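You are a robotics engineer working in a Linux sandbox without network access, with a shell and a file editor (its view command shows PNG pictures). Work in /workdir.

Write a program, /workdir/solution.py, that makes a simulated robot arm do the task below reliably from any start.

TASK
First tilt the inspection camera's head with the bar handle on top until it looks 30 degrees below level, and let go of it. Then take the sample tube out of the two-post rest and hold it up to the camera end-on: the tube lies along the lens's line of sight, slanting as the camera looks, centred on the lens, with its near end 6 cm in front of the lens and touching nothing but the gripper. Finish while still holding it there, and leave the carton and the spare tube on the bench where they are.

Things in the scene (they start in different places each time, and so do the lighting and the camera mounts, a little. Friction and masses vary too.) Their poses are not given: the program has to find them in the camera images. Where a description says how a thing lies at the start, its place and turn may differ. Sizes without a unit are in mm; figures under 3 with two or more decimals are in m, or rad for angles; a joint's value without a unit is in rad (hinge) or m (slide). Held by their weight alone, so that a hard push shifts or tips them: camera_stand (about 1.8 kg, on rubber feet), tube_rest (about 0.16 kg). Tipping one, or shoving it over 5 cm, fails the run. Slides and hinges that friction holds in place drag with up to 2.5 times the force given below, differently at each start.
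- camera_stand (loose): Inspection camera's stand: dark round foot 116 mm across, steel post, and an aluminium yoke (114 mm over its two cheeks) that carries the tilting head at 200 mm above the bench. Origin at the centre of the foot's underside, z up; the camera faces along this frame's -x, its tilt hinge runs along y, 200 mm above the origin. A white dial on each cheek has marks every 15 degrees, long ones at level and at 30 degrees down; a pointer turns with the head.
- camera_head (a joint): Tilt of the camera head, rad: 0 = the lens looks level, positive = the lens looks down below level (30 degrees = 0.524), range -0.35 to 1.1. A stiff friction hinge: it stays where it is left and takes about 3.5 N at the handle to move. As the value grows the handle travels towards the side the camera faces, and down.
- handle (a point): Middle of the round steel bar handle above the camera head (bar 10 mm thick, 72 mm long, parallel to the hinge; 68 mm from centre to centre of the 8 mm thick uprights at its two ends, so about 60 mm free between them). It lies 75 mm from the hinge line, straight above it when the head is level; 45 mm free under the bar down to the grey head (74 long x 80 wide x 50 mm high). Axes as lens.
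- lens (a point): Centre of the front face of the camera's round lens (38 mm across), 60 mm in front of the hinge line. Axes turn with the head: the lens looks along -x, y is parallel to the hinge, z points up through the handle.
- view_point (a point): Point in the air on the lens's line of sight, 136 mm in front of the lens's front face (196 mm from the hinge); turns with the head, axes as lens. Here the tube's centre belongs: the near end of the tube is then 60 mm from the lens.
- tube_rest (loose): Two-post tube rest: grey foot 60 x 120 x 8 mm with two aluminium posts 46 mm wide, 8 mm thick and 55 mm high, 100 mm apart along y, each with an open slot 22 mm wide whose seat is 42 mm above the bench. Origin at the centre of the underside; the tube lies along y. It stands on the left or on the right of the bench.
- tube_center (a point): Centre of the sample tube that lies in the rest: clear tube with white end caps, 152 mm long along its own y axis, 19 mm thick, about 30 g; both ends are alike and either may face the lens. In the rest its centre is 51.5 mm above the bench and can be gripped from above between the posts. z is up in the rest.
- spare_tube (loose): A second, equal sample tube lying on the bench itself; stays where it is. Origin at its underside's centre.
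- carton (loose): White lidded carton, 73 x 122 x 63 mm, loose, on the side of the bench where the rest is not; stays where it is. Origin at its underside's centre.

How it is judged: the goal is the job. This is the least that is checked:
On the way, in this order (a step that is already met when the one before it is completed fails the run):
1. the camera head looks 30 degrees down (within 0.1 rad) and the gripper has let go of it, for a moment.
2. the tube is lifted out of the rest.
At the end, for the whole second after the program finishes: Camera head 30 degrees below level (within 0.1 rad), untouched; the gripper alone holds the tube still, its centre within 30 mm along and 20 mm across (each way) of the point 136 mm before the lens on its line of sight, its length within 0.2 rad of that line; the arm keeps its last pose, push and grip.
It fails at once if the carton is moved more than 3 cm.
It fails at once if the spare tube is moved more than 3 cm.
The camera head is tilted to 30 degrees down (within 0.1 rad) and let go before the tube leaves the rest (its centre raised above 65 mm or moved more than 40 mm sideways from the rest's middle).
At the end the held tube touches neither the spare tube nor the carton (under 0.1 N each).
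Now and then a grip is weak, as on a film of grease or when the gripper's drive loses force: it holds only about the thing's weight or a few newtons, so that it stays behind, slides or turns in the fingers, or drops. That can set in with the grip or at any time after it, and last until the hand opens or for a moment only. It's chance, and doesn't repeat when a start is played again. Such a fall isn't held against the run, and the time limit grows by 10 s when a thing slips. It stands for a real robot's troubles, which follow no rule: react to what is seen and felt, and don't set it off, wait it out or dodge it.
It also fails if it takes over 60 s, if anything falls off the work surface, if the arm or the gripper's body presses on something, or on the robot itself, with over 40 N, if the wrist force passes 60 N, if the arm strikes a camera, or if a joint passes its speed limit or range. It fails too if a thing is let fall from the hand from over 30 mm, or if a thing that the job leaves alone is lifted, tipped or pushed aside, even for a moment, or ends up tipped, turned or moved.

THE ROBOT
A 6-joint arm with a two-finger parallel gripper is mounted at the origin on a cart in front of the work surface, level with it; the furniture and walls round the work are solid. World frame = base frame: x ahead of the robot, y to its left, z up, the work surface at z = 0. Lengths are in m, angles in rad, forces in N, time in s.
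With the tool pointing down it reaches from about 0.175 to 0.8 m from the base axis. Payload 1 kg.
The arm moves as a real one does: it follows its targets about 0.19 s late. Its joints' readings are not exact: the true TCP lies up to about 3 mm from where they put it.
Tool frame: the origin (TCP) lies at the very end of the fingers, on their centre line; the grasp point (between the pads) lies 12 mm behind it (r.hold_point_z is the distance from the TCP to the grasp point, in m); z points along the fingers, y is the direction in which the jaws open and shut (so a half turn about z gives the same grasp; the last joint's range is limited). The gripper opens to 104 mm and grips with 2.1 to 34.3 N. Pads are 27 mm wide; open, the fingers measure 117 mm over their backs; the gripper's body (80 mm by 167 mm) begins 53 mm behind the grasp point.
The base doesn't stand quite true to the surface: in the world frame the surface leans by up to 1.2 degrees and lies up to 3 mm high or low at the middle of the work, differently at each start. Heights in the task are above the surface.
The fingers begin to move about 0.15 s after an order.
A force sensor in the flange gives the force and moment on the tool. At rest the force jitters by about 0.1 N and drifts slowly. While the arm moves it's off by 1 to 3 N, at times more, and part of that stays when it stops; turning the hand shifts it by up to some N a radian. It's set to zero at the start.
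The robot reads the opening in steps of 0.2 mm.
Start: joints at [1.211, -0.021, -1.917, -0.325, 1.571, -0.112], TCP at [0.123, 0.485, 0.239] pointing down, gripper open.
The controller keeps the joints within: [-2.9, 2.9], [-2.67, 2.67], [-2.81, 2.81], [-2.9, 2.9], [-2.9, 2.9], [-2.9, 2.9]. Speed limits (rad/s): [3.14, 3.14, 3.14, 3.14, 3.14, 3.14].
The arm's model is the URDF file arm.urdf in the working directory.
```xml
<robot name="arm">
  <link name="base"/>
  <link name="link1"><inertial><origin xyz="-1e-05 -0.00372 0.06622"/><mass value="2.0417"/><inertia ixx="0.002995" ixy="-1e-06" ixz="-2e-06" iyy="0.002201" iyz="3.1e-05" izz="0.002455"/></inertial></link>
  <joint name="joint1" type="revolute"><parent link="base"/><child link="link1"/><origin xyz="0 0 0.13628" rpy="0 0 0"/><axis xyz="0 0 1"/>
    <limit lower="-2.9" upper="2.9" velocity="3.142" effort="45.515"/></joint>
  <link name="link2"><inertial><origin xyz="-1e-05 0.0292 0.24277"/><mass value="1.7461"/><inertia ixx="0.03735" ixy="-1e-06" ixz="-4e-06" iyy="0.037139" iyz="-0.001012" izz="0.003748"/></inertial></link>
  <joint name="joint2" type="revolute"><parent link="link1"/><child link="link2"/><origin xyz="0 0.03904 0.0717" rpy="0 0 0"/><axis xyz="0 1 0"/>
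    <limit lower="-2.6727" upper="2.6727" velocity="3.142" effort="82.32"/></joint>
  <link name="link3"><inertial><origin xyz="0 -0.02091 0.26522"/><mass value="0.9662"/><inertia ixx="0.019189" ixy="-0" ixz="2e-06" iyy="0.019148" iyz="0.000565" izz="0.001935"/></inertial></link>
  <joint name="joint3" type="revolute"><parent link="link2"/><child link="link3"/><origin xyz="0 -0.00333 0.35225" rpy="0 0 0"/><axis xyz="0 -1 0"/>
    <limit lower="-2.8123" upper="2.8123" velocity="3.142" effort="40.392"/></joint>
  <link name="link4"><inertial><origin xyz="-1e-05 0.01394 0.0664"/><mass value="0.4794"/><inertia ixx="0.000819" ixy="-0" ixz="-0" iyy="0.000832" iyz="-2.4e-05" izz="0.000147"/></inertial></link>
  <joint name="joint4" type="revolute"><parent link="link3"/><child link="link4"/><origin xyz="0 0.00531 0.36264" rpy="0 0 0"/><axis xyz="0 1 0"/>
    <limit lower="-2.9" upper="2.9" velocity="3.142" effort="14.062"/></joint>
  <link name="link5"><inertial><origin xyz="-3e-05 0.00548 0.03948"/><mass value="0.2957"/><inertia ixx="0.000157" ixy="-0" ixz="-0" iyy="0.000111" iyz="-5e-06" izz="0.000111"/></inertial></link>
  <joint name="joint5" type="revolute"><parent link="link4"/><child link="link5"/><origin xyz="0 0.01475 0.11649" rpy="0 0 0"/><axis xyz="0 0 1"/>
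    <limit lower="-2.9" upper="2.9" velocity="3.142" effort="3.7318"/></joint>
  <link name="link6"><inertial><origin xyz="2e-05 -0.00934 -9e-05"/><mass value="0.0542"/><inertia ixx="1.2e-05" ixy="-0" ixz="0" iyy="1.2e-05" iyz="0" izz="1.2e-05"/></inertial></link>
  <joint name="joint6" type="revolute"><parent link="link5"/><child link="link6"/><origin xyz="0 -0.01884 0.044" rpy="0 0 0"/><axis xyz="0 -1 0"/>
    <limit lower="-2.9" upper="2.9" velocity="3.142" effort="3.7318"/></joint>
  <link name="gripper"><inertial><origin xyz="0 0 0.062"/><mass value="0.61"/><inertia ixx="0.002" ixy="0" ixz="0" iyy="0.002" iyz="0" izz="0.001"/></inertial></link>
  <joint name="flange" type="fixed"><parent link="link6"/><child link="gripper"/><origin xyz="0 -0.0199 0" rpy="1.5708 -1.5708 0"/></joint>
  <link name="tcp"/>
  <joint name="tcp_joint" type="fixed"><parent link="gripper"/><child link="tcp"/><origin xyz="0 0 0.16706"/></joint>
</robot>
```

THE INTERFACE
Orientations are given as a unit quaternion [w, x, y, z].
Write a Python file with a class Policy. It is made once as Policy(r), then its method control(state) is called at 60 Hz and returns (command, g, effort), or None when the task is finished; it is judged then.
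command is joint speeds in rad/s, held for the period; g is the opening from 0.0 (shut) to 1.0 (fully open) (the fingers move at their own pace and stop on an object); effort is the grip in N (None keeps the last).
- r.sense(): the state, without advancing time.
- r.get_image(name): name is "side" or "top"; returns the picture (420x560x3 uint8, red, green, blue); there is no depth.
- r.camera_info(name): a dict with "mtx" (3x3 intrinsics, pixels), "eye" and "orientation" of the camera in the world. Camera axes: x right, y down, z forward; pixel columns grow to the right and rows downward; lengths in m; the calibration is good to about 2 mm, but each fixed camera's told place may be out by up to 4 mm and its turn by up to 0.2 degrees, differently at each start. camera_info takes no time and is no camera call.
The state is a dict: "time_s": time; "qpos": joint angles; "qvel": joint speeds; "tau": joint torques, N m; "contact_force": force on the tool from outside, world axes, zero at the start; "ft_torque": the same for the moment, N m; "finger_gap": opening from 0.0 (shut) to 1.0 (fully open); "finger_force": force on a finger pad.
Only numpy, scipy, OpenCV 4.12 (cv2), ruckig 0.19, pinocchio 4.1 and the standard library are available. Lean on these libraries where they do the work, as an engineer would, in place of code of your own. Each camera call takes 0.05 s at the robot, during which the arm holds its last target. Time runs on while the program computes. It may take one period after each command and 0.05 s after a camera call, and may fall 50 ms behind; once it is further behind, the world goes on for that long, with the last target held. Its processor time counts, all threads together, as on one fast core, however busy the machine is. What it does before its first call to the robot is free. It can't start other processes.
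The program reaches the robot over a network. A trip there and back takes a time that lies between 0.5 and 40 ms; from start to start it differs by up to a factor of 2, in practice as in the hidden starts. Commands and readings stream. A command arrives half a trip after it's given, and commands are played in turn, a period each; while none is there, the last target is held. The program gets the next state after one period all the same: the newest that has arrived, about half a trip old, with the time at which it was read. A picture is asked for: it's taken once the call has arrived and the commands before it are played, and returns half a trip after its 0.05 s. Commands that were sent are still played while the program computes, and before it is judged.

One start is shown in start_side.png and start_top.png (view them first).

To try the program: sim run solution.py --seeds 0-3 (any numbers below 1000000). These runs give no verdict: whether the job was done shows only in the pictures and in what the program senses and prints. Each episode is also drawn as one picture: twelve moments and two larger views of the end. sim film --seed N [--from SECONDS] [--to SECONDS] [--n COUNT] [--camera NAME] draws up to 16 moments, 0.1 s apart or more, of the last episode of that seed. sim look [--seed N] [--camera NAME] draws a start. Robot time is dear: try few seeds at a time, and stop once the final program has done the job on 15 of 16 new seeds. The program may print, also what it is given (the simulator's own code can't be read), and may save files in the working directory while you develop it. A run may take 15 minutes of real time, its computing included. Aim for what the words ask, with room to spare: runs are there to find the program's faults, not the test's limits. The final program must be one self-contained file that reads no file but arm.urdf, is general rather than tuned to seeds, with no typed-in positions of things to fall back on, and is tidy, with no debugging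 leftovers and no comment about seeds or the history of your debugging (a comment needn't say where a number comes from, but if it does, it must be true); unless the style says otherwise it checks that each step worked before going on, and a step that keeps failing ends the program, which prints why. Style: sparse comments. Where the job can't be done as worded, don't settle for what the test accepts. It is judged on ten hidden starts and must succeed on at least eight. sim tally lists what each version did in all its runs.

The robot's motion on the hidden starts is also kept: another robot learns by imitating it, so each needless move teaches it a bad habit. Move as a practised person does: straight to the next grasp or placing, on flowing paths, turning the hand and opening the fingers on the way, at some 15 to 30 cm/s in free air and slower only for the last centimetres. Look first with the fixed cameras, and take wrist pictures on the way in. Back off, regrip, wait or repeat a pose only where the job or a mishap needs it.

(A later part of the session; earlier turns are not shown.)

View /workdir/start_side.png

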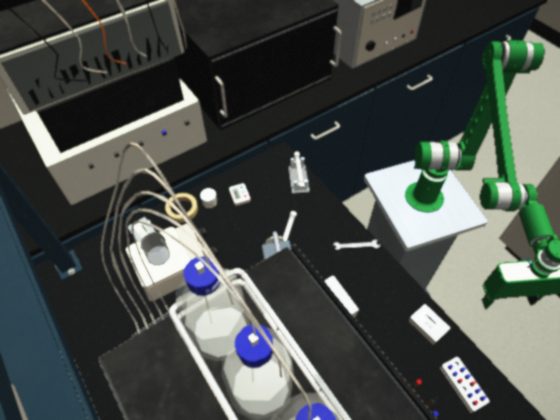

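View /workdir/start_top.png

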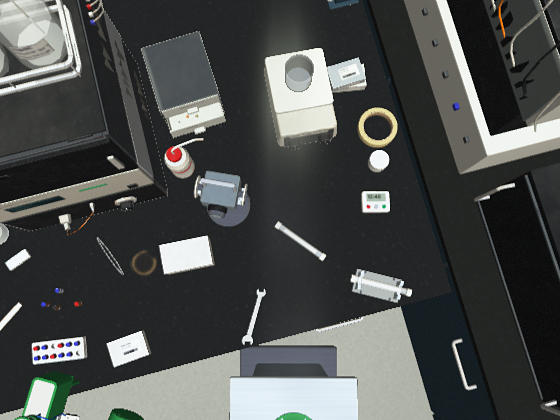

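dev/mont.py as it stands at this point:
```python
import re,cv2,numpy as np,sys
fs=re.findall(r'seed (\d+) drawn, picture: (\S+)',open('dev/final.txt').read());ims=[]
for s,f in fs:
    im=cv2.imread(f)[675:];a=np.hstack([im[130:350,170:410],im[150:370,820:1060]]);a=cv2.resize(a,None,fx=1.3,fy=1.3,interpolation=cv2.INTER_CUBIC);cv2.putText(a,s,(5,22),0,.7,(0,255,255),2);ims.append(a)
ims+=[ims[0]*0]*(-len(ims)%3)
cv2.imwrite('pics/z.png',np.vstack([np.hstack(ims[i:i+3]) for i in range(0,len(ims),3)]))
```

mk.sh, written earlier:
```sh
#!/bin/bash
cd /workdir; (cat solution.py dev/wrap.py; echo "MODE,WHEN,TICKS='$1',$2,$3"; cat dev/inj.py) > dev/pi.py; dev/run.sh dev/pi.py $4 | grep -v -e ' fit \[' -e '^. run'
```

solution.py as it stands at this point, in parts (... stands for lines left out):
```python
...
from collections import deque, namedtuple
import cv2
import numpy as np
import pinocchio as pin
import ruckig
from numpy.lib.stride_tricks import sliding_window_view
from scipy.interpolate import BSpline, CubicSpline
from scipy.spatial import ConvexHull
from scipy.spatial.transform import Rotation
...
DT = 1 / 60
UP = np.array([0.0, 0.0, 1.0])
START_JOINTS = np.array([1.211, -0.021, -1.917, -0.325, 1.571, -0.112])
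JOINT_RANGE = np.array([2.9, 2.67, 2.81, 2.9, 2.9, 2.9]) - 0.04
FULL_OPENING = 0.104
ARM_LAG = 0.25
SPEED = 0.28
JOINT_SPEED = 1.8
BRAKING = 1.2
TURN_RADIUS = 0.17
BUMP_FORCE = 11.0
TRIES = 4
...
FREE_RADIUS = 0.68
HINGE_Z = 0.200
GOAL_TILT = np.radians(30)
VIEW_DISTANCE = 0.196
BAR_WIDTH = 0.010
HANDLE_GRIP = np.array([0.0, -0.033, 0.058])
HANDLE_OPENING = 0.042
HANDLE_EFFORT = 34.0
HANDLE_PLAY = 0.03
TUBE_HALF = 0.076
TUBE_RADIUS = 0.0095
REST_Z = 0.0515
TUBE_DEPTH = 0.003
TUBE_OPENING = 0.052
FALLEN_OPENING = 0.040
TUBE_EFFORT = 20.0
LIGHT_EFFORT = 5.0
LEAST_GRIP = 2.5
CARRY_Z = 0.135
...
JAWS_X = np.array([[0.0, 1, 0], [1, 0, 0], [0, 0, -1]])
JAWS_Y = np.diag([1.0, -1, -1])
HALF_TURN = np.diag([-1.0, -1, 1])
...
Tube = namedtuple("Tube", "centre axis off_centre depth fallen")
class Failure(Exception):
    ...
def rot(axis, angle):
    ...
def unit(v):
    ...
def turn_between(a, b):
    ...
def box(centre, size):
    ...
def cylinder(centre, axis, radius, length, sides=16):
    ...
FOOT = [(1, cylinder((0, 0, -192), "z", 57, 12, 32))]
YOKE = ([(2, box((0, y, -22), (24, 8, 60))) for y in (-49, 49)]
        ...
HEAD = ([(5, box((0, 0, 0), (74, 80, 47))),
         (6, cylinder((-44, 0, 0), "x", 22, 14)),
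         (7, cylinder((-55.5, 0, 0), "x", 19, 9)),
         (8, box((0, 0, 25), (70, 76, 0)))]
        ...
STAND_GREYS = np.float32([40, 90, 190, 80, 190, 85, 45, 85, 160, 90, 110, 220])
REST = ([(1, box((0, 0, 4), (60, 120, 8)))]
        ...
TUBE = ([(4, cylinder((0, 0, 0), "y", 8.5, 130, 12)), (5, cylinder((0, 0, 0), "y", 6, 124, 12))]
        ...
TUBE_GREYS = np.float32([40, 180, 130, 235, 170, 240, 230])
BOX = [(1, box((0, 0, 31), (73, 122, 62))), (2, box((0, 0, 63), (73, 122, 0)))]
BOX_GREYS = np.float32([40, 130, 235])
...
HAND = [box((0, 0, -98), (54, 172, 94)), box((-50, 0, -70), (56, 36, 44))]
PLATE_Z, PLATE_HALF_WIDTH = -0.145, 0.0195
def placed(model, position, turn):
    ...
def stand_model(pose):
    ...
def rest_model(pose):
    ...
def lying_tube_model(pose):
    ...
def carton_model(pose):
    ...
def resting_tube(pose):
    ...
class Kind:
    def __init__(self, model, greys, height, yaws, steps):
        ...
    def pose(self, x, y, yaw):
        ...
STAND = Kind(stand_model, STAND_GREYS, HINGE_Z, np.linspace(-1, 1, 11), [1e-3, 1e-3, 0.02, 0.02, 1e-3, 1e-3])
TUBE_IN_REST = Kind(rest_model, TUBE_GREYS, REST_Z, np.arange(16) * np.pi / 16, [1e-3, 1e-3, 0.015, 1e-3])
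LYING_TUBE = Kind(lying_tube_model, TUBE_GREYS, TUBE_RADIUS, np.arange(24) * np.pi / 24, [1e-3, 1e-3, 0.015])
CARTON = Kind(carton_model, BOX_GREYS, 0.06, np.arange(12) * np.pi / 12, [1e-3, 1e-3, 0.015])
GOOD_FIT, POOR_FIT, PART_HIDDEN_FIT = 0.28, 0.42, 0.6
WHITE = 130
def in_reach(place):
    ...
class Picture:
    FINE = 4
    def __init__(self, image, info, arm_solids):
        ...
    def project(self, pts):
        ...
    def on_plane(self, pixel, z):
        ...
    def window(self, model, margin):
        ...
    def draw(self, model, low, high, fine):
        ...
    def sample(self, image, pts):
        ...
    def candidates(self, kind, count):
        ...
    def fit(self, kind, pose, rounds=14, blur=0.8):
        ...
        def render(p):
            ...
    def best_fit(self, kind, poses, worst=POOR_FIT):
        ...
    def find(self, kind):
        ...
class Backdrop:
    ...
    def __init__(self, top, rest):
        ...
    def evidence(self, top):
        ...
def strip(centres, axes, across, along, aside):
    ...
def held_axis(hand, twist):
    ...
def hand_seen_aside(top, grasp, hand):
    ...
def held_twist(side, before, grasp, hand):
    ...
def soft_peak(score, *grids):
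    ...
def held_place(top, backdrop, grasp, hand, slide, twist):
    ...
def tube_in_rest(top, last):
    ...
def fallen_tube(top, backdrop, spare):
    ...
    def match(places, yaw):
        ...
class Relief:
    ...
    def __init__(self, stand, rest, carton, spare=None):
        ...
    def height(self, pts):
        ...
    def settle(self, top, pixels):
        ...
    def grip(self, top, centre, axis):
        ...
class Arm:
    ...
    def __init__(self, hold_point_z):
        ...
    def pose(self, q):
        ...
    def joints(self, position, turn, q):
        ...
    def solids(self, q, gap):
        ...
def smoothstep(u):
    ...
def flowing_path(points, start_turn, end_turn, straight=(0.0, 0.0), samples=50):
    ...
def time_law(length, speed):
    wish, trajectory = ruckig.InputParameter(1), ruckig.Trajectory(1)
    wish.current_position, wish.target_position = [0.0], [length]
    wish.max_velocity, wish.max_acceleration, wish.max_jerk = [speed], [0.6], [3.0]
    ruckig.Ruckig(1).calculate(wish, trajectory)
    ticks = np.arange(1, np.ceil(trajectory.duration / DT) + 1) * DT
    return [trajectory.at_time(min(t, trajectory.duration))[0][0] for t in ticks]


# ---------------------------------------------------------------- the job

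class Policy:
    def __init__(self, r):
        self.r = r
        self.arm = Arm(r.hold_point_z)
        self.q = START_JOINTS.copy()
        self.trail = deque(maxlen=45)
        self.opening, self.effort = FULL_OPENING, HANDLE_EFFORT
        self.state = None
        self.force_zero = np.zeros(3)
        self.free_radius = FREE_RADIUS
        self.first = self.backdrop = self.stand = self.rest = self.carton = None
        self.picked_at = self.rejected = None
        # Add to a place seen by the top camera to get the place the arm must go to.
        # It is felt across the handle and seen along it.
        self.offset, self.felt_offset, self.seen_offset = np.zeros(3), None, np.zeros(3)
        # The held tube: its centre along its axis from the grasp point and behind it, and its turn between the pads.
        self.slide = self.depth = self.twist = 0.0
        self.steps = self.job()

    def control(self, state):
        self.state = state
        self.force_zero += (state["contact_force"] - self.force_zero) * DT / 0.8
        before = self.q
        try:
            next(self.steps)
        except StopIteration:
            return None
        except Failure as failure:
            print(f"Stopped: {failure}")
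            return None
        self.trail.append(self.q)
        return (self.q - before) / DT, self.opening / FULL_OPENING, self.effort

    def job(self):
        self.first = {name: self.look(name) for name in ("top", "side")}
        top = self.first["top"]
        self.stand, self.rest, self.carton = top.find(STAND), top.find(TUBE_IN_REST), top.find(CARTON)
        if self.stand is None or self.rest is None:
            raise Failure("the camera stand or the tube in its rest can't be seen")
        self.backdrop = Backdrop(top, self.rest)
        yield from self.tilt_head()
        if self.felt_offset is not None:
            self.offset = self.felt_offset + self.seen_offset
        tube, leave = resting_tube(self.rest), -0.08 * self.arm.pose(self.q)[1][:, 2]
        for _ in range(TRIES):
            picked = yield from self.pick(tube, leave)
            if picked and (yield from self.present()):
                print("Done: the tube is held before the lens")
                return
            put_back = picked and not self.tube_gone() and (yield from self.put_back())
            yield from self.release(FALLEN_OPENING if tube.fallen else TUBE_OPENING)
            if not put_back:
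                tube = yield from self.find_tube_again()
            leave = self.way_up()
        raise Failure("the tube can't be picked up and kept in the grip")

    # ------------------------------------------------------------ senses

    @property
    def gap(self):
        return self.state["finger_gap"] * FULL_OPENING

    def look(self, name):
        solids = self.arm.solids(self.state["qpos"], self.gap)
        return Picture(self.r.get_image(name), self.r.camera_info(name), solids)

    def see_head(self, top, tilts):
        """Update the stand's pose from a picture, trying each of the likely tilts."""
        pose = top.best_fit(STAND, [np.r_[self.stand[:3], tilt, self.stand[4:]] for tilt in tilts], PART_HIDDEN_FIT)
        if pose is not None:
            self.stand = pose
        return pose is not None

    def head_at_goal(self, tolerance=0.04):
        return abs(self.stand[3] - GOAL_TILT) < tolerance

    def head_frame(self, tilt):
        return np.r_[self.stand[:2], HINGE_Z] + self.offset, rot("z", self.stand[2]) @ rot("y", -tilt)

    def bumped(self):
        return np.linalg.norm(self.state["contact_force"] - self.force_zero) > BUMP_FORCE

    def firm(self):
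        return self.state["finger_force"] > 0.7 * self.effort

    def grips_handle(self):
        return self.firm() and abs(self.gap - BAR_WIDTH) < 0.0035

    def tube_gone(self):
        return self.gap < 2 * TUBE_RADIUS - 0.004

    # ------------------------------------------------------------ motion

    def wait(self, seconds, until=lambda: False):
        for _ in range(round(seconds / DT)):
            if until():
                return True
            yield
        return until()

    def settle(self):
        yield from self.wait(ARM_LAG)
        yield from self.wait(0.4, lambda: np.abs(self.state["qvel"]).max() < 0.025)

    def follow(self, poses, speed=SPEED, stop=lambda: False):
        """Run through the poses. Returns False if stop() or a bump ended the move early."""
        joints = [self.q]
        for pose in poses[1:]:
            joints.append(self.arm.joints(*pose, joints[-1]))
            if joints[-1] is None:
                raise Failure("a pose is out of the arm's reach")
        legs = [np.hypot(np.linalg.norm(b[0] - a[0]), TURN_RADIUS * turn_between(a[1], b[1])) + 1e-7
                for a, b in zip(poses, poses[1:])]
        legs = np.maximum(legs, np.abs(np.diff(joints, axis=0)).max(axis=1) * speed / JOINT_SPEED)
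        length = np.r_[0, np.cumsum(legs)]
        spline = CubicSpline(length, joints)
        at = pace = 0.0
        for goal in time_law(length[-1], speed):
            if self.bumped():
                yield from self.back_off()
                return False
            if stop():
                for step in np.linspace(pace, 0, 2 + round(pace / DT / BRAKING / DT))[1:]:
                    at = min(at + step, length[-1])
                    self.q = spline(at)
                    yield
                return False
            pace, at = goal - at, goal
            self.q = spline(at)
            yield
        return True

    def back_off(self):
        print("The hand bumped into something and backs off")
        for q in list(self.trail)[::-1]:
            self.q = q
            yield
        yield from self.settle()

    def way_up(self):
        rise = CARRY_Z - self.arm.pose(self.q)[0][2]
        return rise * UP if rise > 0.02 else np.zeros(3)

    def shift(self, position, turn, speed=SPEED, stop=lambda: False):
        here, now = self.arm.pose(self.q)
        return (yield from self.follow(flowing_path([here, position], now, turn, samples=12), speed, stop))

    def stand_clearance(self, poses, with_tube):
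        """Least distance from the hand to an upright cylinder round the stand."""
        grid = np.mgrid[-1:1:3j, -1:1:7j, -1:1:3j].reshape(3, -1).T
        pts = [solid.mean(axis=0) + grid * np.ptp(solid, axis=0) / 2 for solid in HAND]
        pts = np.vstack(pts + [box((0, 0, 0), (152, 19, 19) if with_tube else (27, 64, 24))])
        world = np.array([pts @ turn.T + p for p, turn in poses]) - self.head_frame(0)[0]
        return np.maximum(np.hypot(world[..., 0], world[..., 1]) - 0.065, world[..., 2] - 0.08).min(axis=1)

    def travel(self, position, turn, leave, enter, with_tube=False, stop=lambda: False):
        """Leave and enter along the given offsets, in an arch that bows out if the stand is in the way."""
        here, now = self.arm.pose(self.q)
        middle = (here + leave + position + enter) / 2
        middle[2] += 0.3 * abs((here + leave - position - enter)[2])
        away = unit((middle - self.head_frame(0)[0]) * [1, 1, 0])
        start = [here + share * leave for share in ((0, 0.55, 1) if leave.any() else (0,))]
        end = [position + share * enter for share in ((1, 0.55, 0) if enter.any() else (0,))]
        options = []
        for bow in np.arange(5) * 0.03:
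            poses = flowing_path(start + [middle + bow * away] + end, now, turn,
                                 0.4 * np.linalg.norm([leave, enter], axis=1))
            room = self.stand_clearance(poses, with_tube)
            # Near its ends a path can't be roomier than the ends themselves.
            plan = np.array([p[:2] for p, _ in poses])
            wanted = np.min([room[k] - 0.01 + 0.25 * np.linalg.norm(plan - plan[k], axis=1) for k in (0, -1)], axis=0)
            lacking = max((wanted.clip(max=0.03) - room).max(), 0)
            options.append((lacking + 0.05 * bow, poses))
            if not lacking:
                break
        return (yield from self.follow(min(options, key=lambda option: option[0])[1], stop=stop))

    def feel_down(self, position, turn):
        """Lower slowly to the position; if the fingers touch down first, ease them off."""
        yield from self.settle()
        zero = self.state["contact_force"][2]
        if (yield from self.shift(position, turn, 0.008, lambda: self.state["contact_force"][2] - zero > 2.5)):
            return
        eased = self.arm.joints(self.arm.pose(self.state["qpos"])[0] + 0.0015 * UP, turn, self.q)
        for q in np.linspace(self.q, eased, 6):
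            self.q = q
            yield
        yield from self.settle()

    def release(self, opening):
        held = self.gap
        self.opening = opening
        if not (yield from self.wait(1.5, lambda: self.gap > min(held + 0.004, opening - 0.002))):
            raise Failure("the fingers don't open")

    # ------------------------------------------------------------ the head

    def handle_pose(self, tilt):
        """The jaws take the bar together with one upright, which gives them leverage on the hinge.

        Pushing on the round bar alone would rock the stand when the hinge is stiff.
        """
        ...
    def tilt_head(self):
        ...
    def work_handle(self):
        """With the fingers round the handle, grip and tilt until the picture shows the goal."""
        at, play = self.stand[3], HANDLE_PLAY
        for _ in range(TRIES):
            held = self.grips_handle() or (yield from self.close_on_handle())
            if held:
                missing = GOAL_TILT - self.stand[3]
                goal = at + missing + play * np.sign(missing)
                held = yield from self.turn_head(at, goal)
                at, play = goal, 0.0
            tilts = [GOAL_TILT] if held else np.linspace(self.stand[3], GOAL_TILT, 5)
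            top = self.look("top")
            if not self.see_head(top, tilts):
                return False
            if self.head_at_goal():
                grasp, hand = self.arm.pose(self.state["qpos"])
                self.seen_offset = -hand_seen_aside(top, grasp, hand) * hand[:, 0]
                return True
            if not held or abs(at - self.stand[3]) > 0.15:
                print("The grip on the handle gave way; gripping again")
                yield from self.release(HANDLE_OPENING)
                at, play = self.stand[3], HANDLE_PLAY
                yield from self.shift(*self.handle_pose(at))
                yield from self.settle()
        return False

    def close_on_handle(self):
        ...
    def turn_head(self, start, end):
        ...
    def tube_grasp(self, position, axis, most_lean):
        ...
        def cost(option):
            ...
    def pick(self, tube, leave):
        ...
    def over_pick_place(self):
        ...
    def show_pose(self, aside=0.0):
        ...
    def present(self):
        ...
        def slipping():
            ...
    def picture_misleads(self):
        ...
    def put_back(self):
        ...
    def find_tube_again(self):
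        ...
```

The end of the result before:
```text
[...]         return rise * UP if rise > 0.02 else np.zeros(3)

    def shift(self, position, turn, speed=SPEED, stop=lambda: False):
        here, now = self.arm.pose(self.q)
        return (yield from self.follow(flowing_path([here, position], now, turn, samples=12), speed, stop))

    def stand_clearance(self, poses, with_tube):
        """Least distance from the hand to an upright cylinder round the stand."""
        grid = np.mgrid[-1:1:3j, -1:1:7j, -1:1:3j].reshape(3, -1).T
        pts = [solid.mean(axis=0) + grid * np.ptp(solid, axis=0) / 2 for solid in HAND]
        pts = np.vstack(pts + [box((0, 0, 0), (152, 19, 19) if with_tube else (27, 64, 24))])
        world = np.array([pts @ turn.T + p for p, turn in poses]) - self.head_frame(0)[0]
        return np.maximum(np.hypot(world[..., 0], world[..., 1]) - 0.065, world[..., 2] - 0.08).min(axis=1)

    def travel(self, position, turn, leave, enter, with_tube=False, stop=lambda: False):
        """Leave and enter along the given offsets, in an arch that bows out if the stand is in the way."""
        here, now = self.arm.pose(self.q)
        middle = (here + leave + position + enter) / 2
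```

```bash
cd /workdir && python3 - <<'P'
s=open('solution.py').read()
s=s.replace('''            raise Failure("the fingers don't open")
''','''            raise Failure("the fingers don't open")
        self.force_zero = np.array(self.state["contact_force"])
''')
s=s.replace('''                yield from self.shift(*self.handle_pose(at))
                yield from self.settle()
''','''                if not (yield from self.shift(*self.handle_pose(at))):
                    return False
                yield from self.settle()
''')
open('solution.py','w').write(s)
P
awk 'length>120' solution.py; cat dev/inj.py | head -30; ls -t dev/pi.py; grep -n "^MODE" dev/pi.py
```

```text

_Q = Policy
class Policy(_Q):
    t0 = None; over = False; n = 0
    def inject_state(s, st):
        if MODE == 'feel':
            if s.ph == 'present' and s.t0 is None: s.t0 = st['time_s']
            if s.t0 is not None and st['time_s'] > s.t0 + WHEN and not s.over:
                st = dict(st, finger_force=min(1.0, st['finger_force']))
                if s.opening > 0.02: s.over = True
        return st
    def inject(s, out):
        v, g, e = out; t = s.state['time_s']
        if MODE == 'handle':
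            if s.ph == 'turn_head' and s.t0 is None: s.t0 = t
            if s.t0 is not None and t > s.t0 + WHEN and not s.over:
                e = 2.1
                if g > 0.2: s.over = True
        elif MODE == 'feel':
            pass
        else:
            if s.ph == 'present' and s.t0 is None: s.t0 = t
            if s.t0 is not None and t > s.t0 + WHEN and s.n < TICKS:
                s.n += 1; g = (s.gap + 0.004) / .104 if s.n == 1 else s.gg; s.gg = g
        return v, g, e
dev/pi.py
1013:MODE,WHEN,TICKS='handle',0.6,0
```

```bash
cd /workdir && dev/mk.sh handle 0.6 0 3
```

```text
seed 3: ran (21.2 s, 0.44 s of it while the program computed)
  peaks (forces smoothed over 0.04 s; joint_speed as a share of its limit): {'wrist_N': 8.54, 'joint_speed': 0.37}
  printed:
      3.99-4.71 close_on_handle -> True gap 8.2 ff 32.8
      4.71-5.97 turn_head -> False gap 17.9 ff 2.1
    The grip on the handle gave way; gripping again
    The hand bumped into something and backs off
      6.24-7.47 back_off -> None gap 42.1 ff 0.0
      10.65-11.37 close_on_handle -> True gap 8.2 ff 32.5
      11.37-12.70 turn_head -> True gap 8.0 ff 34.0
      13.03-16.51 pick -> True gap 18.9 ff 20.4
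        held_twist 0.012824202880344394 0.035s
        held_place [np.float64(-0.0019807447982395365), np.float64(0.00017417734785433024)] 0.020s
      16.51-19.86 present -> True gap 18.9 ff 19.9
    Done: the tube is held before the lens
        offset [-0.3886  5.647   0.0064] q [-0.3   0.38 -2.43 -1.73  1.75 -0.33] t 19.86
seed 3 drawn, picture: /workdir/pics/film_111_3.png
```

```bash
cd /workdir && cat dev/wrap.py; cat >> dev/inj.py <<'P'
_R = Policy
class Policy(_R):
    def control(s, st):
        out = super().control(st)
        if MODE == 'handle' and 5.0 < st['time_s'] < 7.0 and round(st['time_s']*60) % 3 == 0:
            print('%.2f' % st['time_s'], np.round(st['contact_force'],1), np.round(s.force_zero,1), 'gap %.1f ff %.1f' % (s.gap*1e3, st['finger_force']), 'tilt %.2f' % s.stand[3])
        return out
P
dev/mk.sh handle 0.6 0 3
```

```text

import pickle, time, os
np.set_printoptions(precision=4, suppress=True, linewidth=160)
_P = Policy
def _trace(fn):
    def f(*a, **k):
        t=time.process_time(); r = fn(*a, **k); print('   ', fn.__name__, r, '%.3fs'%(time.process_time()-t)); return r
    return f
for _n in 'held_twist held_place fallen_tube tube_in_rest'.split(): globals()[_n]=_trace(globals()[_n])
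_fit = Picture.fit
def _f(self, kind, pose, rounds=14):
    r = _fit(self, kind, pose, rounds)
    if rounds == 14: print('    fit', r[0], round(float(r[1]), 3))
    return r
Picture.fit = _f
class Policy(_P):
    def __init__(s, r):
        s.log=[]; s.extra={'pics':[]}; s.ph=''; super().__init__(r)
    def look(s, name):
        p = super().look(name); s.extra['pics'].append((name, s.ph, p.rgb.astype(np.uint8), s.r.camera_info(name), s.state['qpos'], s.gap, s.q, s.offset.copy())); return p
    def control(s, st):
        st = s.inject_state(st)
        out = super().control(st)
        s.log.append(dict(st, qc=s.q.copy(), ph=s.ph, g=s.opening/.104))
        if out is None:
            s.extra['sp']=s.stand; s.extra['rp']=s.rest
            print('    offset', s.offset*1e3, 'q', s.q.round(2), 't', round(st['time_s'],2))
            k='%.5f'%s.r.camera_info('top')['eye'][0]; print('KEY',k)
            pickle.dump((s.log,s.extra),open(f'/workdir/dev/data/k{k}.pkl','wb'))
            return None
        return s.inject(out)
    def inject(s, out): return out
    def inject_state(s, st): return st
def _ph(n):
    fn=getattr(_P,n)
    def g(s,*a,**k):
        old=s.ph; s.ph=n; t=s.state['time_s']; r=yield from fn(s,*a,**k); print('  %.2f-%.2f %s -> %s gap %.1f ff %.1f'%(t,s.state['time_s'],n,r,s.gap*1e3,s.state['finger_force'])); s.ph=old; return r
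    setattr(Policy,n,g)
for n in 'close_on_handle turn_head pick present find_tube_again put_back back_off feel_down'.split():
    if hasattr(_P,n): _ph(n)
seed 3: ran (21.11 s, 0.35 s of it while the program computed)
  peaks (forces smoothed over 0.04 s; joint_speed as a share of its limit): {'wrist_N': 8.81, 'joint_speed': 0.36}
  printed:
      3.94-4.66 close_on_handle -> True gap 8.2 ff 32.8
    5.01 [-1.6  1.6  2.9] [-1.7  0.6  0.9] gap 8.0 ff 34.0 tilt -0.11
    5.04 [1.1 1.5 2.3] [-1.6  0.7  0.9] gap 8.0 ff 34.0 tilt -0.11
    5.06 [1.4 1.1 3.1] [-1.5  0.7  1. ] gap 8.0 ff 34.0 tilt -0.11
    5.09 [1.1 0.6 3.1] [-1.4  0.7  1.1] gap 8.2 ff 34.0 tilt -0.11
    5.11 [1.1 0.4 3. ] [-1.3  0.7  1.1] gap 8.2 ff 34.0 tilt -0.11
    5.14 [0.8 1.4 3.4] [-1.2  0.7  1.2] gap 8.2 ff 34.0 tilt -0.11
    5.16 [1.  0.9 3.1] [-1.2  0.7  1.2] gap 8.2 ff 34.0 tilt -0.11
    5.19 [0.5 1.7 3.8] [-1.1  0.7  1.3] gap 8.2 ff 34.1 tilt -0.11
    5.21 [-0.2  1.   3. ] [-1.1  0.7  1.3] gap 8.2 ff 34.1 tilt -0.11
    5.24 [0.6 0.8 4.1] [-1.   0.7  1.4] gap 8.2 ff 34.1 tilt -0.11
    5.26 [0.9 0.9 3.7] [-1.   0.7  1.5] gap 8.2 ff 34.1 tilt -0.11
    5.29 [0.4 1.6 3. ] [-0.9  0.8  1.6] gap 8.2 ff 34.1 tilt -0.11
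    5.31 [1.6 0.7 0.3] [-0.9  0.8  1.5] gap 9.0 ff 1.9 tilt -0.11
    5.34 [3.  0.5 1.8] [-0.7  0.8  1.6] gap 9.7 ff 2.1 tilt -0.11
    5.36 [3.6 0.4 2.4] [-0.6  0.7  1.6] gap 9.9 ff 2.1 tilt -0.11
    5.39 [3.1 0.5 2.6] [-0.4  0.7  1.6] gap 10.3 ff 2.1 tilt -0.11
    5.41 [3.2 0.6 2.6] [-0.4  0.7  1.6] gap 10.7 ff 2.1 tilt -0.11
    5.44 [3.1 0.5 3.4] [-0.2  0.7  1.7] gap 11.0 ff 2.1 tilt -0.11
    5.46 [3.  0.7 3. ] [-0.2  0.7  1.7] gap 11.2 ff 2.1 tilt -0.11
    5.49 [3.2 0.3 2.4] [-0.   0.7  1.7] gap 11.6 ff 2.1 tilt -0.11
    5.51 [2.7 0.2 2.3] [0.  0.7 1.7] gap 11.8 ff 2.1 tilt -0.11
    5.54 [3.4 0.4 2.3] [0.2 0.7 1.8] gap 12.2 ff 2.1 tilt -0.11
    5.56 [3.5 0.4 2.8] [0.2 0.7 1.8] gap 12.4 ff 2.1 tilt -0.11
    5.59 [3.  0.5 3.1] [0.3 0.7 1.9] gap 12.6 ff 2.1 tilt -0.11
    5.61 [3.2 0.4 3.3] [0.4 0.7 1.9] gap 12.6 ff 2.1 tilt -0.11
    5.64 [3.3 0.  3.1] [0.5 0.7 1.9] gap 12.8 ff 2.1 tilt -0.11
    5.66 [3.  0.3 3.4] [0.6 0.6 2. ] gap 12.8 ff 2.1 tilt -0.11
    5.69 [2.9 0.5 3.6] [0.7 0.6 2. ] gap 13.0 ff 2.1 tilt -0.11
    5.71 [3.1 0.8 4.3] [0.7 0.6 2.1] gap 13.0 ff 2.1 tilt -0.11
    5.74 [3.4 0.7 4.2] [0.8 0.6 2.2] gap 13.1 ff 2.1 tilt -0.11
    5.76 [3.7 0.5 4.3] [0.9 0.6 2.2] gap 13.1 ff 2.1 tilt -0.11
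    5.79 [3.2 0.4 4.1] [1.  0.6 2.3] gap 13.3 ff 2.1 tilt -0.11
    5.81 [3.3 0.2 4.3] [1.1 0.6 2.3] gap 13.5 ff 2.1 tilt -0.11
    5.84 [ 3.3 -0.1  4.2] [1.2 0.6 2.4] gap 14.1 ff 2.1 tilt -0.11
    5.86 [3.4 0.2 4.2] [1.2 0.6 2.5] gap 14.7 ff 2.1 tilt -0.11
    5.89 [3.2 0.7 4.1] [1.3 0.6 2.5] gap 15.8 ff 2.1 tilt -0.11
      4.66-5.91 turn_head -> False gap 16.6 ff 2.1
    The grip on the handle gave way; gripping again
    5.91 [3.1 0.4 4. ] [1.3 0.6 2.6] gap 16.6 ff 2.1 tilt 0.04
    6.10 [3.3 0.2 4. ] [3.  0.3 3.6] gap 23.4 ff 2.1 tilt 0.04
    6.15 [4.2 0.4 5.6] [3.1 0.3 3.7] gap 14.1 ff 2.8 tilt 0.04
    The hand bumped into something and backs off
    6.20 [ 1.2 -0.5  3.5] [2.8 0.3 3.9] gap 8.6 ff 33.1 tilt 0.04
    6.25 [0.9 1.4 2.3] [2.8 0.3 3.8] gap 8.0 ff 33.9 tilt 0.04
    6.30 [ 1.6 -0.3  1. ] [2.8 0.3 3.7] gap 12.8 ff 1.4 tilt 0.04
    6.35 [-0.6  1.3 -0.7] [2.6 0.4 3.5] gap 23.8 ff 0.0 tilt 0.04
    6.40 [-0.1  0.9 -0.3] [2.4 0.4 3.2] gap 35.0 ff 0.0 tilt 0.04
    6.45 [-0.7  0.3  0.3] [2.3 0.4 3. ] gap 39.6 ff 0.0 tilt 0.04
    6.50 [-0.6  0.8  0.1] [2.1 0.4 2.9] gap 41.1 ff 0.0 tilt 0.04
    6.55 [-0.6  0.5 -0.2] [1.9 0.4 2.7] gap 41.7 ff 0.0 tilt 0.04
    6.60 [-0.6  0.6  0.7] [1.8 0.5 2.5] gap 41.9 ff 0.0 tilt 0.04
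    6.65 [-0.4  0.7  0.1] [1.6 0.5 2.4] gap 41.9 ff 0.0 tilt 0.04
    6.70 [-0.8  0.5  0.3] [1.5 0.5 2.3] gap 41.9 ff 0.0 tilt 0.04
    6.75 [-0.2  0.7  0.2] [1.4 0.5 2.1] gap 41.9 ff 0.0 tilt 0.04
    6.80 [-0.7 -0.  -0.3] [1.3 0.5 2. ] gap 42.1 ff 0.0 tilt 0.04
    6.85 [-1.   0.2 -0.5] [1.1 0.5 1.9] gap 42.1 ff 0.0 tilt 0.04
    6.90 [-1.  -0.5 -0.8] [1.  0.4 1.7] gap 42.1 ff 0.0 tilt 0.04
    6.95 [-1.3  0.2 -0.6] [0.9 0.4 1.6] gap 42.1 ff 0.0 tilt 0.04
      6.17-7.40 back_off -> None gap 42.1 ff 0.0
      10.57-11.29 close_on_handle -> True gap 8.2 ff 32.3
      11.29-12.62 turn_head -> True gap 8.0 ff 34.0
      12.95-16.43 pick -> True gap 18.9 ff 20.4
        held_twist -6.110525909633907e-05 0.035s
        held_place [np.float64(-0.0022084105277852253), np.float64(0.00022958825285903265)] 0.024s
      16.43-19.77 present -> True gap 18.9 ff 19.9
    Done: the tube is held before the lens
        offset [-0.3823  5.6495  0.003 ] q [-0.3   0.37 -2.43 -1.71  1.75 -0.33] t 19.77
seed 3 drawn, picture: /workdir/pics/film_112_3.png
```

```bash
cd /workdir && python3 - <<'P'
s=open('solution.py').read()
old=s[s.index('    def release(self, opening):'):s.index('    # ------------------------------------------------------------ the head')]
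new='''    def release(self, opening):
        wide = min(self.gap + 0.004, opening - 0.002)
        self.opening = opening
        yield from self.wait(1.5, lambda: self.gap > wide and self.state["finger_force"] < 1.0)
        if self.gap <= wide:
            raise Failure("the fingers don't open")

'''
open('solution.py','w').write(s.replace(old,new))
t=open('dev/inj.py').read(); open('dev/inj.py','w').write(t[:t.index('_R = Policy')])
P
dev/mk.sh handle 0.6 0 3
```

```text
seed 3: ran (18.42 s, 0.42 s of it while the program computed)
  peaks (forces smoothed over 0.04 s; joint_speed as a share of its limit): {'wrist_N': 8.54, 'joint_speed': 0.37}
  printed:
      3.98-4.70 close_on_handle -> True gap 8.2 ff 32.8
      4.70-5.97 turn_head -> False gap 17.9 ff 2.1
    The grip on the handle gave way; gripping again
      7.53-8.22 close_on_handle -> True gap 10.5 ff 30.6
      8.22-9.77 turn_head -> True gap 7.8 ff 34.0
      10.22-13.69 pick -> True gap 18.9 ff 20.4
        held_twist -0.00012604624980601294 0.040s
        held_place [np.float64(-0.000989548825355826), np.float64(0.00021632055713918832)] 0.024s
      13.69-17.07 present -> True gap 18.9 ff 14.4
    Done: the tube is held before the lens
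        offset [-0.2269  5.2414 -0.004 ] q [-0.29  0.42 -2.44 -1.82  1.75 -0.29] t 17.07
seed 3 drawn, picture: /workdir/pics/film_113_3.png
```

```bash
cd /workdir && sim run solution.py --seeds 3000-3015 | tee dev/final.txt | grep -v drawn; python3 dev/mont.py; sim tally | tail -3
```

```text
seed 3000: ran (13.45 s, 0.37 s of it while the program computed)
  peaks (forces smoothed over 0.04 s; joint_speed as a share of its limit): {'wrist_N': 4.51, 'joint_speed': 0.47}
  printed:
    Done: the tube is held before the lens
seed 3001: ran (14.22 s, 0.44 s of it while the program computed)
  peaks (forces smoothed over 0.04 s; joint_speed as a share of its limit): {'wrist_N': 4.99, 'joint_speed': 0.48}
  printed:
    Done: the tube is held before the lens
seed 3002: ran (13.58 s, 0.33 s of it while the program computed)
  peaks (forces smoothed over 0.04 s; joint_speed as a share of its limit): {'wrist_N': 3.89, 'joint_speed': 0.55}
  printed:
    Done: the tube is held before the lens
seed 3003: ran (13.45 s, 0.43 s of it while the program computed)
  peaks (forces smoothed over 0.04 s; joint_speed as a share of its limit): {'wrist_N': 8.37, 'joint_speed': 0.4}
  printed:
    Done: the tube is held before the lens
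seed 3004: ran (13.77 s, 0.24 s of it while the program computed)
  peaks (forces smoothed over 0.04 s; joint_speed as a share of its limit): {'wrist_N': 8.64, 'joint_speed': 0.45}
  printed:
    Done: the tube is held before the lens
seed 3005: ran (13.16 s, 0.26 s of it while the program computed)
  peaks (forces smoothed over 0.04 s; joint_speed as a share of its limit): {'wrist_N': 6.32, 'joint_speed': 0.42}
  printed:
    Done: the tube is held before the lens
seed 3006: ran (14.39 s, 0.47 s of it while the program computed)
  peaks (forces smoothed over 0.04 s; joint_speed as a share of its limit): {'wrist_N': 5.44, 'joint_speed': 0.37}
  printed:
    Done: the tube is held before the lens
seed 3007: ran (13.18 s, 0.4 s of it while the program computed)
  peaks (forces smoothed over 0.04 s; joint_speed as a share of its limit): {'wrist_N': 8.96, 'joint_speed': 0.47}
  printed:
    Done: the tube is held before the lens
seed 3008: ran (13.82 s, 0.33 s of it while the program computed)
  peaks (forces smoothed over 0.04 s; joint_speed as a share of its limit): {'wrist_N': 8.01, 'joint_speed': 0.38}
  printed:
    Done: the tube is held before the lens
seed 3009: ran (13.39 s, 0.33 s of it while the program computed)
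  peaks (forces smoothed over 0.04 s; joint_speed as a share of its limit): {'wrist_N': 4.8, 'joint_speed': 0.39}
  printed:
    Done: the tube is held before the lens
seed 3010: ran (14.44 s, 0.44 s of it while the program computed)
  peaks (forces smoothed over 0.04 s; joint_speed as a share of its limit): {'wrist_N': 4.7, 'joint_speed': 0.36}
  printed:
    Done: the tube is held before the lens
seed 3011: ran (14.04 s, 0.24 s of it while the program computed)
  peaks (forces smoothed over 0.04 s; joint_speed as a share of its limit): {'wrist_N': 5.14, 'joint_speed': 0.57}
  printed:
    Done: the tube is held before the lens
seed 3012: ran (14.05 s, 0.37 s of it while the program computed)
  peaks (forces smoothed over 0.04 s; joint_speed as a share of its limit): {'wrist_N': 4.77, 'joint_speed': 0.57}
  printed:
    Done: the tube is held before the lens
seed 3013: ran (13.84 s, 0.51 s of it while the program computed)
  peaks (forces smoothed over 0.04 s; joint_speed as a share of its limit): {'wrist_N': 8.16, 'joint_speed': 0.57}
  printed:
    Done: the tube is held before the lens
seed 3014: ran (15.33 s, 0.48 s of it while the program computed)
  peaks (forces smoothed over 0.04 s; joint_speed as a share of its limit): {'wrist_N': 8.35, 'joint_speed': 0.33}
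  printed:
    Done: the tube is held before the lens
seed 3015: ran (13.34 s, 0.33 s of it while the program computed)
  peaks (forces smoothed over 0.04 s; joint_speed as a share of its limit): {'wrist_N': 6.81, 'joint_speed': 0.48}
  printed:
    Done: the tube is held before the lens
16 run
version 30, dev/pi.py: 1 runs, on seeds 3; peak wrist force 9 N, highest fall 0 mm, largest shift of a thing to be left alone 0 mm
version 31, dev/pi.py: 1 runs, on seeds 3; peak wrist force 8 N, highest fall 0 mm, largest shift of a thing to be left alone 0 mm
version 32, solution.py as it stands: 16 runs, on seeds 3000-3015; peak wrist force 9 N, highest fall 0 mm, largest shift of a thing to be left alone 0 mm
```

View /workdir/pics/z.png

```bash
cd /workdir && sim tally --help 2>&1 | head; sim tally | head -3; grep "3014 drawn" dev/final.txt; awk 'length>120' solution.py; grep -n -e "open(" -e pickle -e seed solution.py
```

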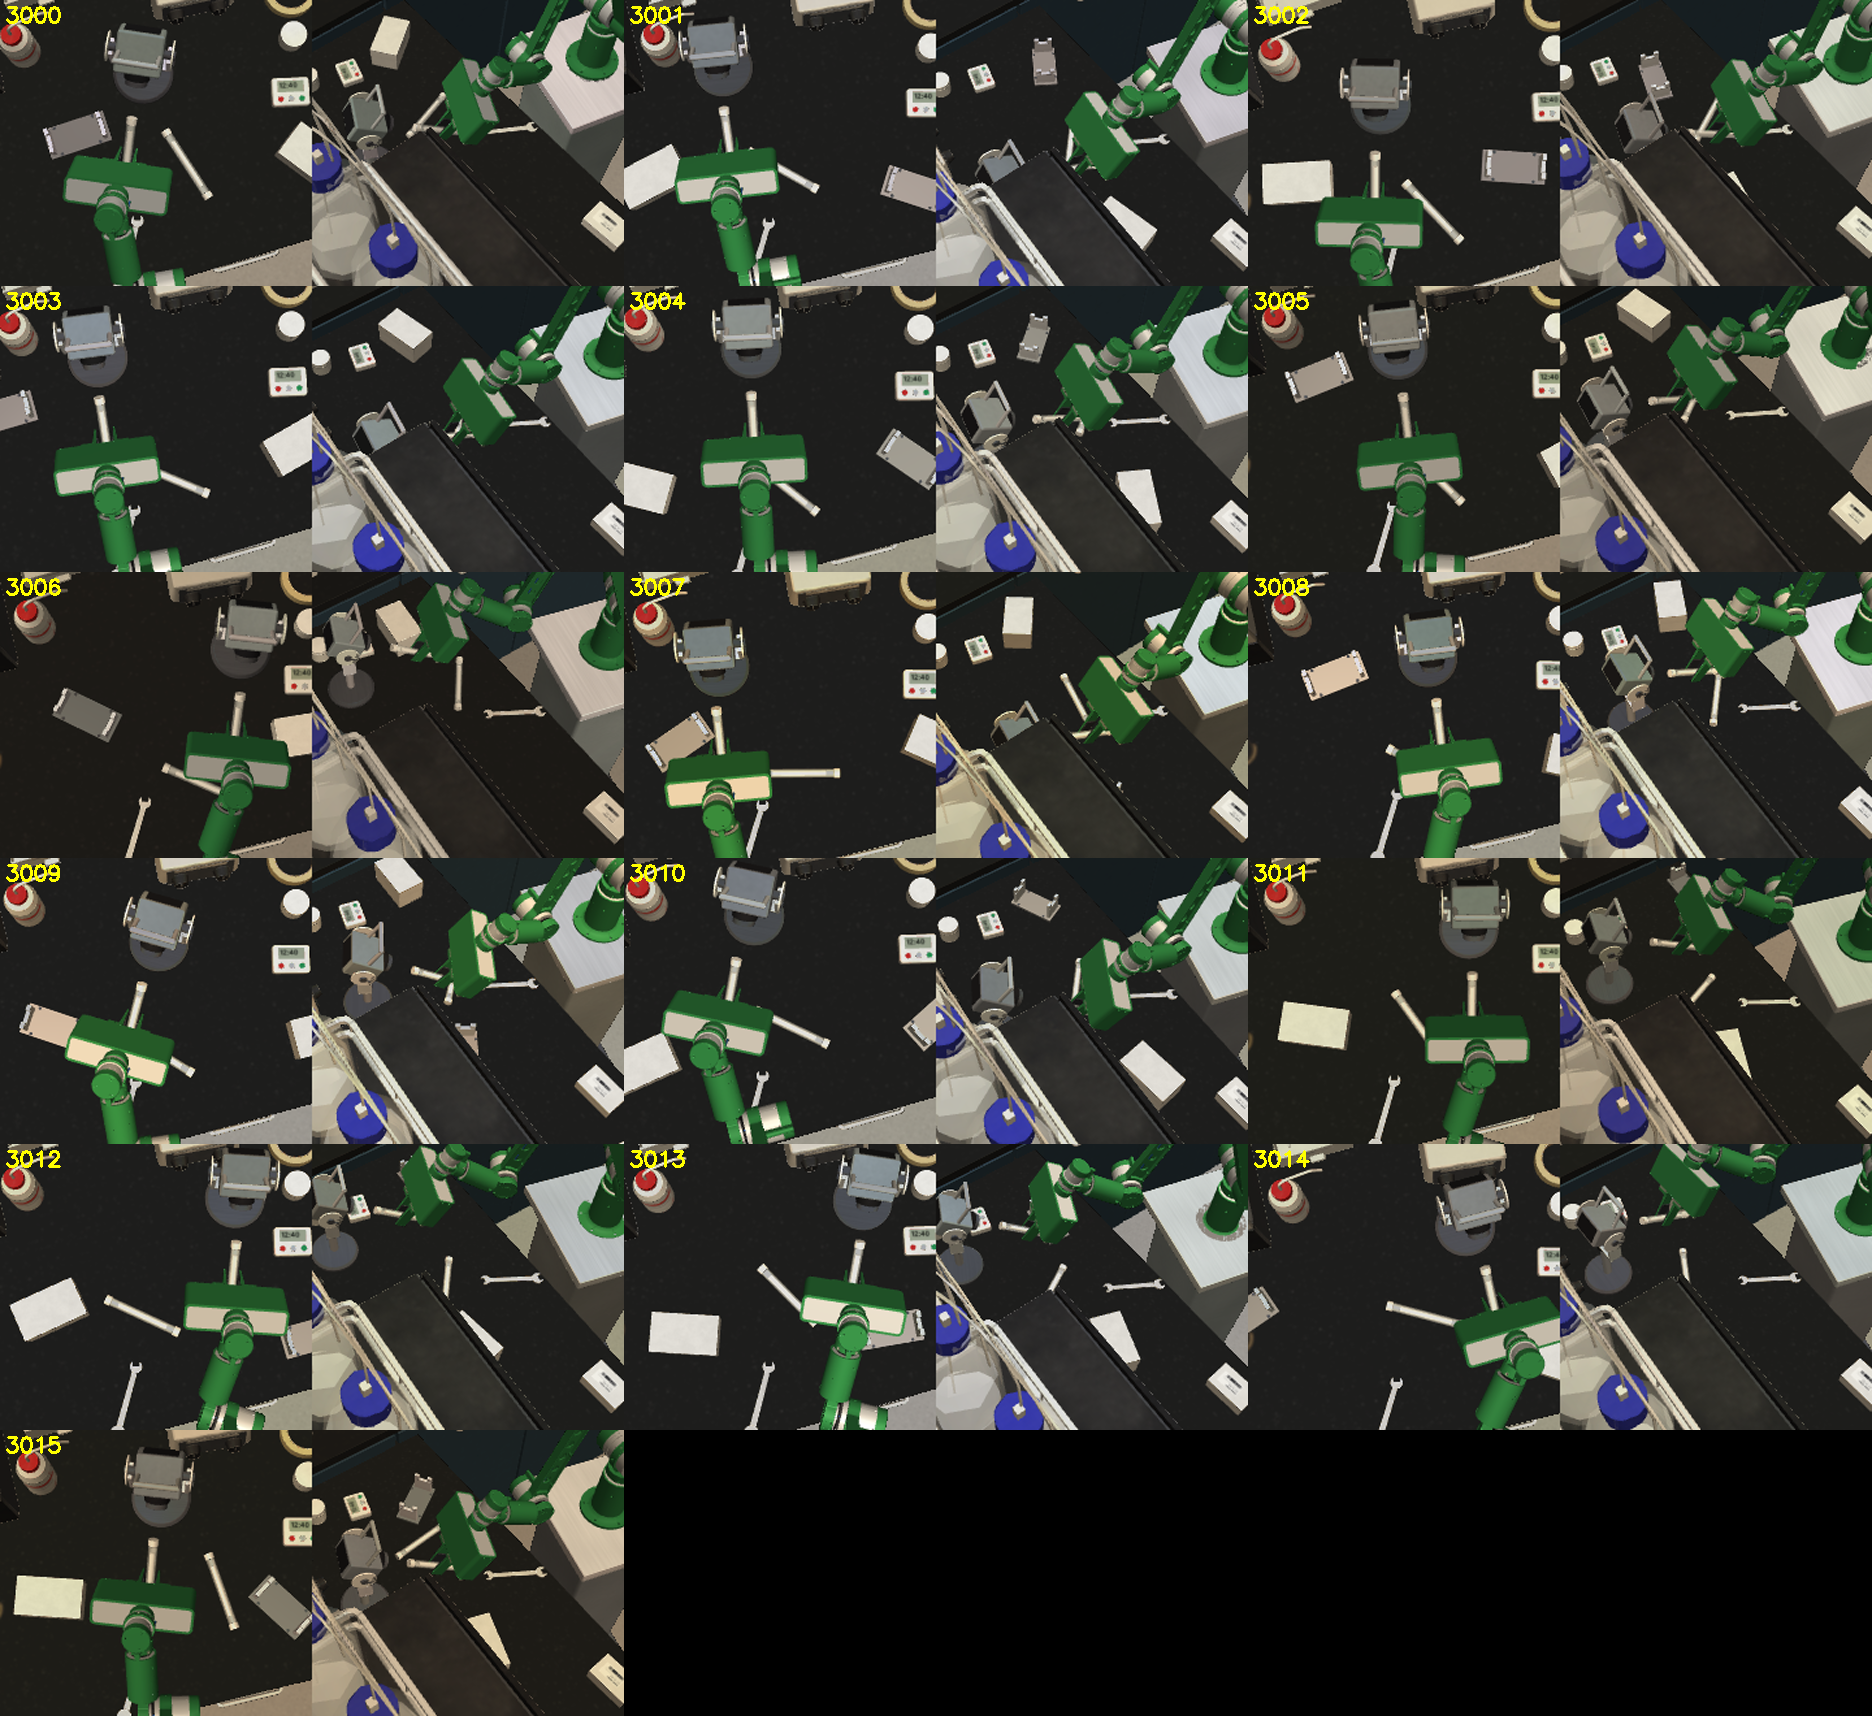

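```text
usage: sim tally [-h] [program]

positional arguments:
  program

options:
  -h, --help  show this help message and exit
versions 1-20: 70 runs
version 21, dev/p.py: 12 runs, on seeds 100-111; peak wrist force 9 N, highest fall 0 mm, largest shift of a thing to be left alone 0 mm
version 22, dev/p.py: 3 runs, on seeds 13,109,111; peak wrist force 10 N, highest fall 0 mm, largest shift of a thing to be left alone 0 mm
seed 3014 drawn, picture: /workdir/pics/film_129_3014.png
```

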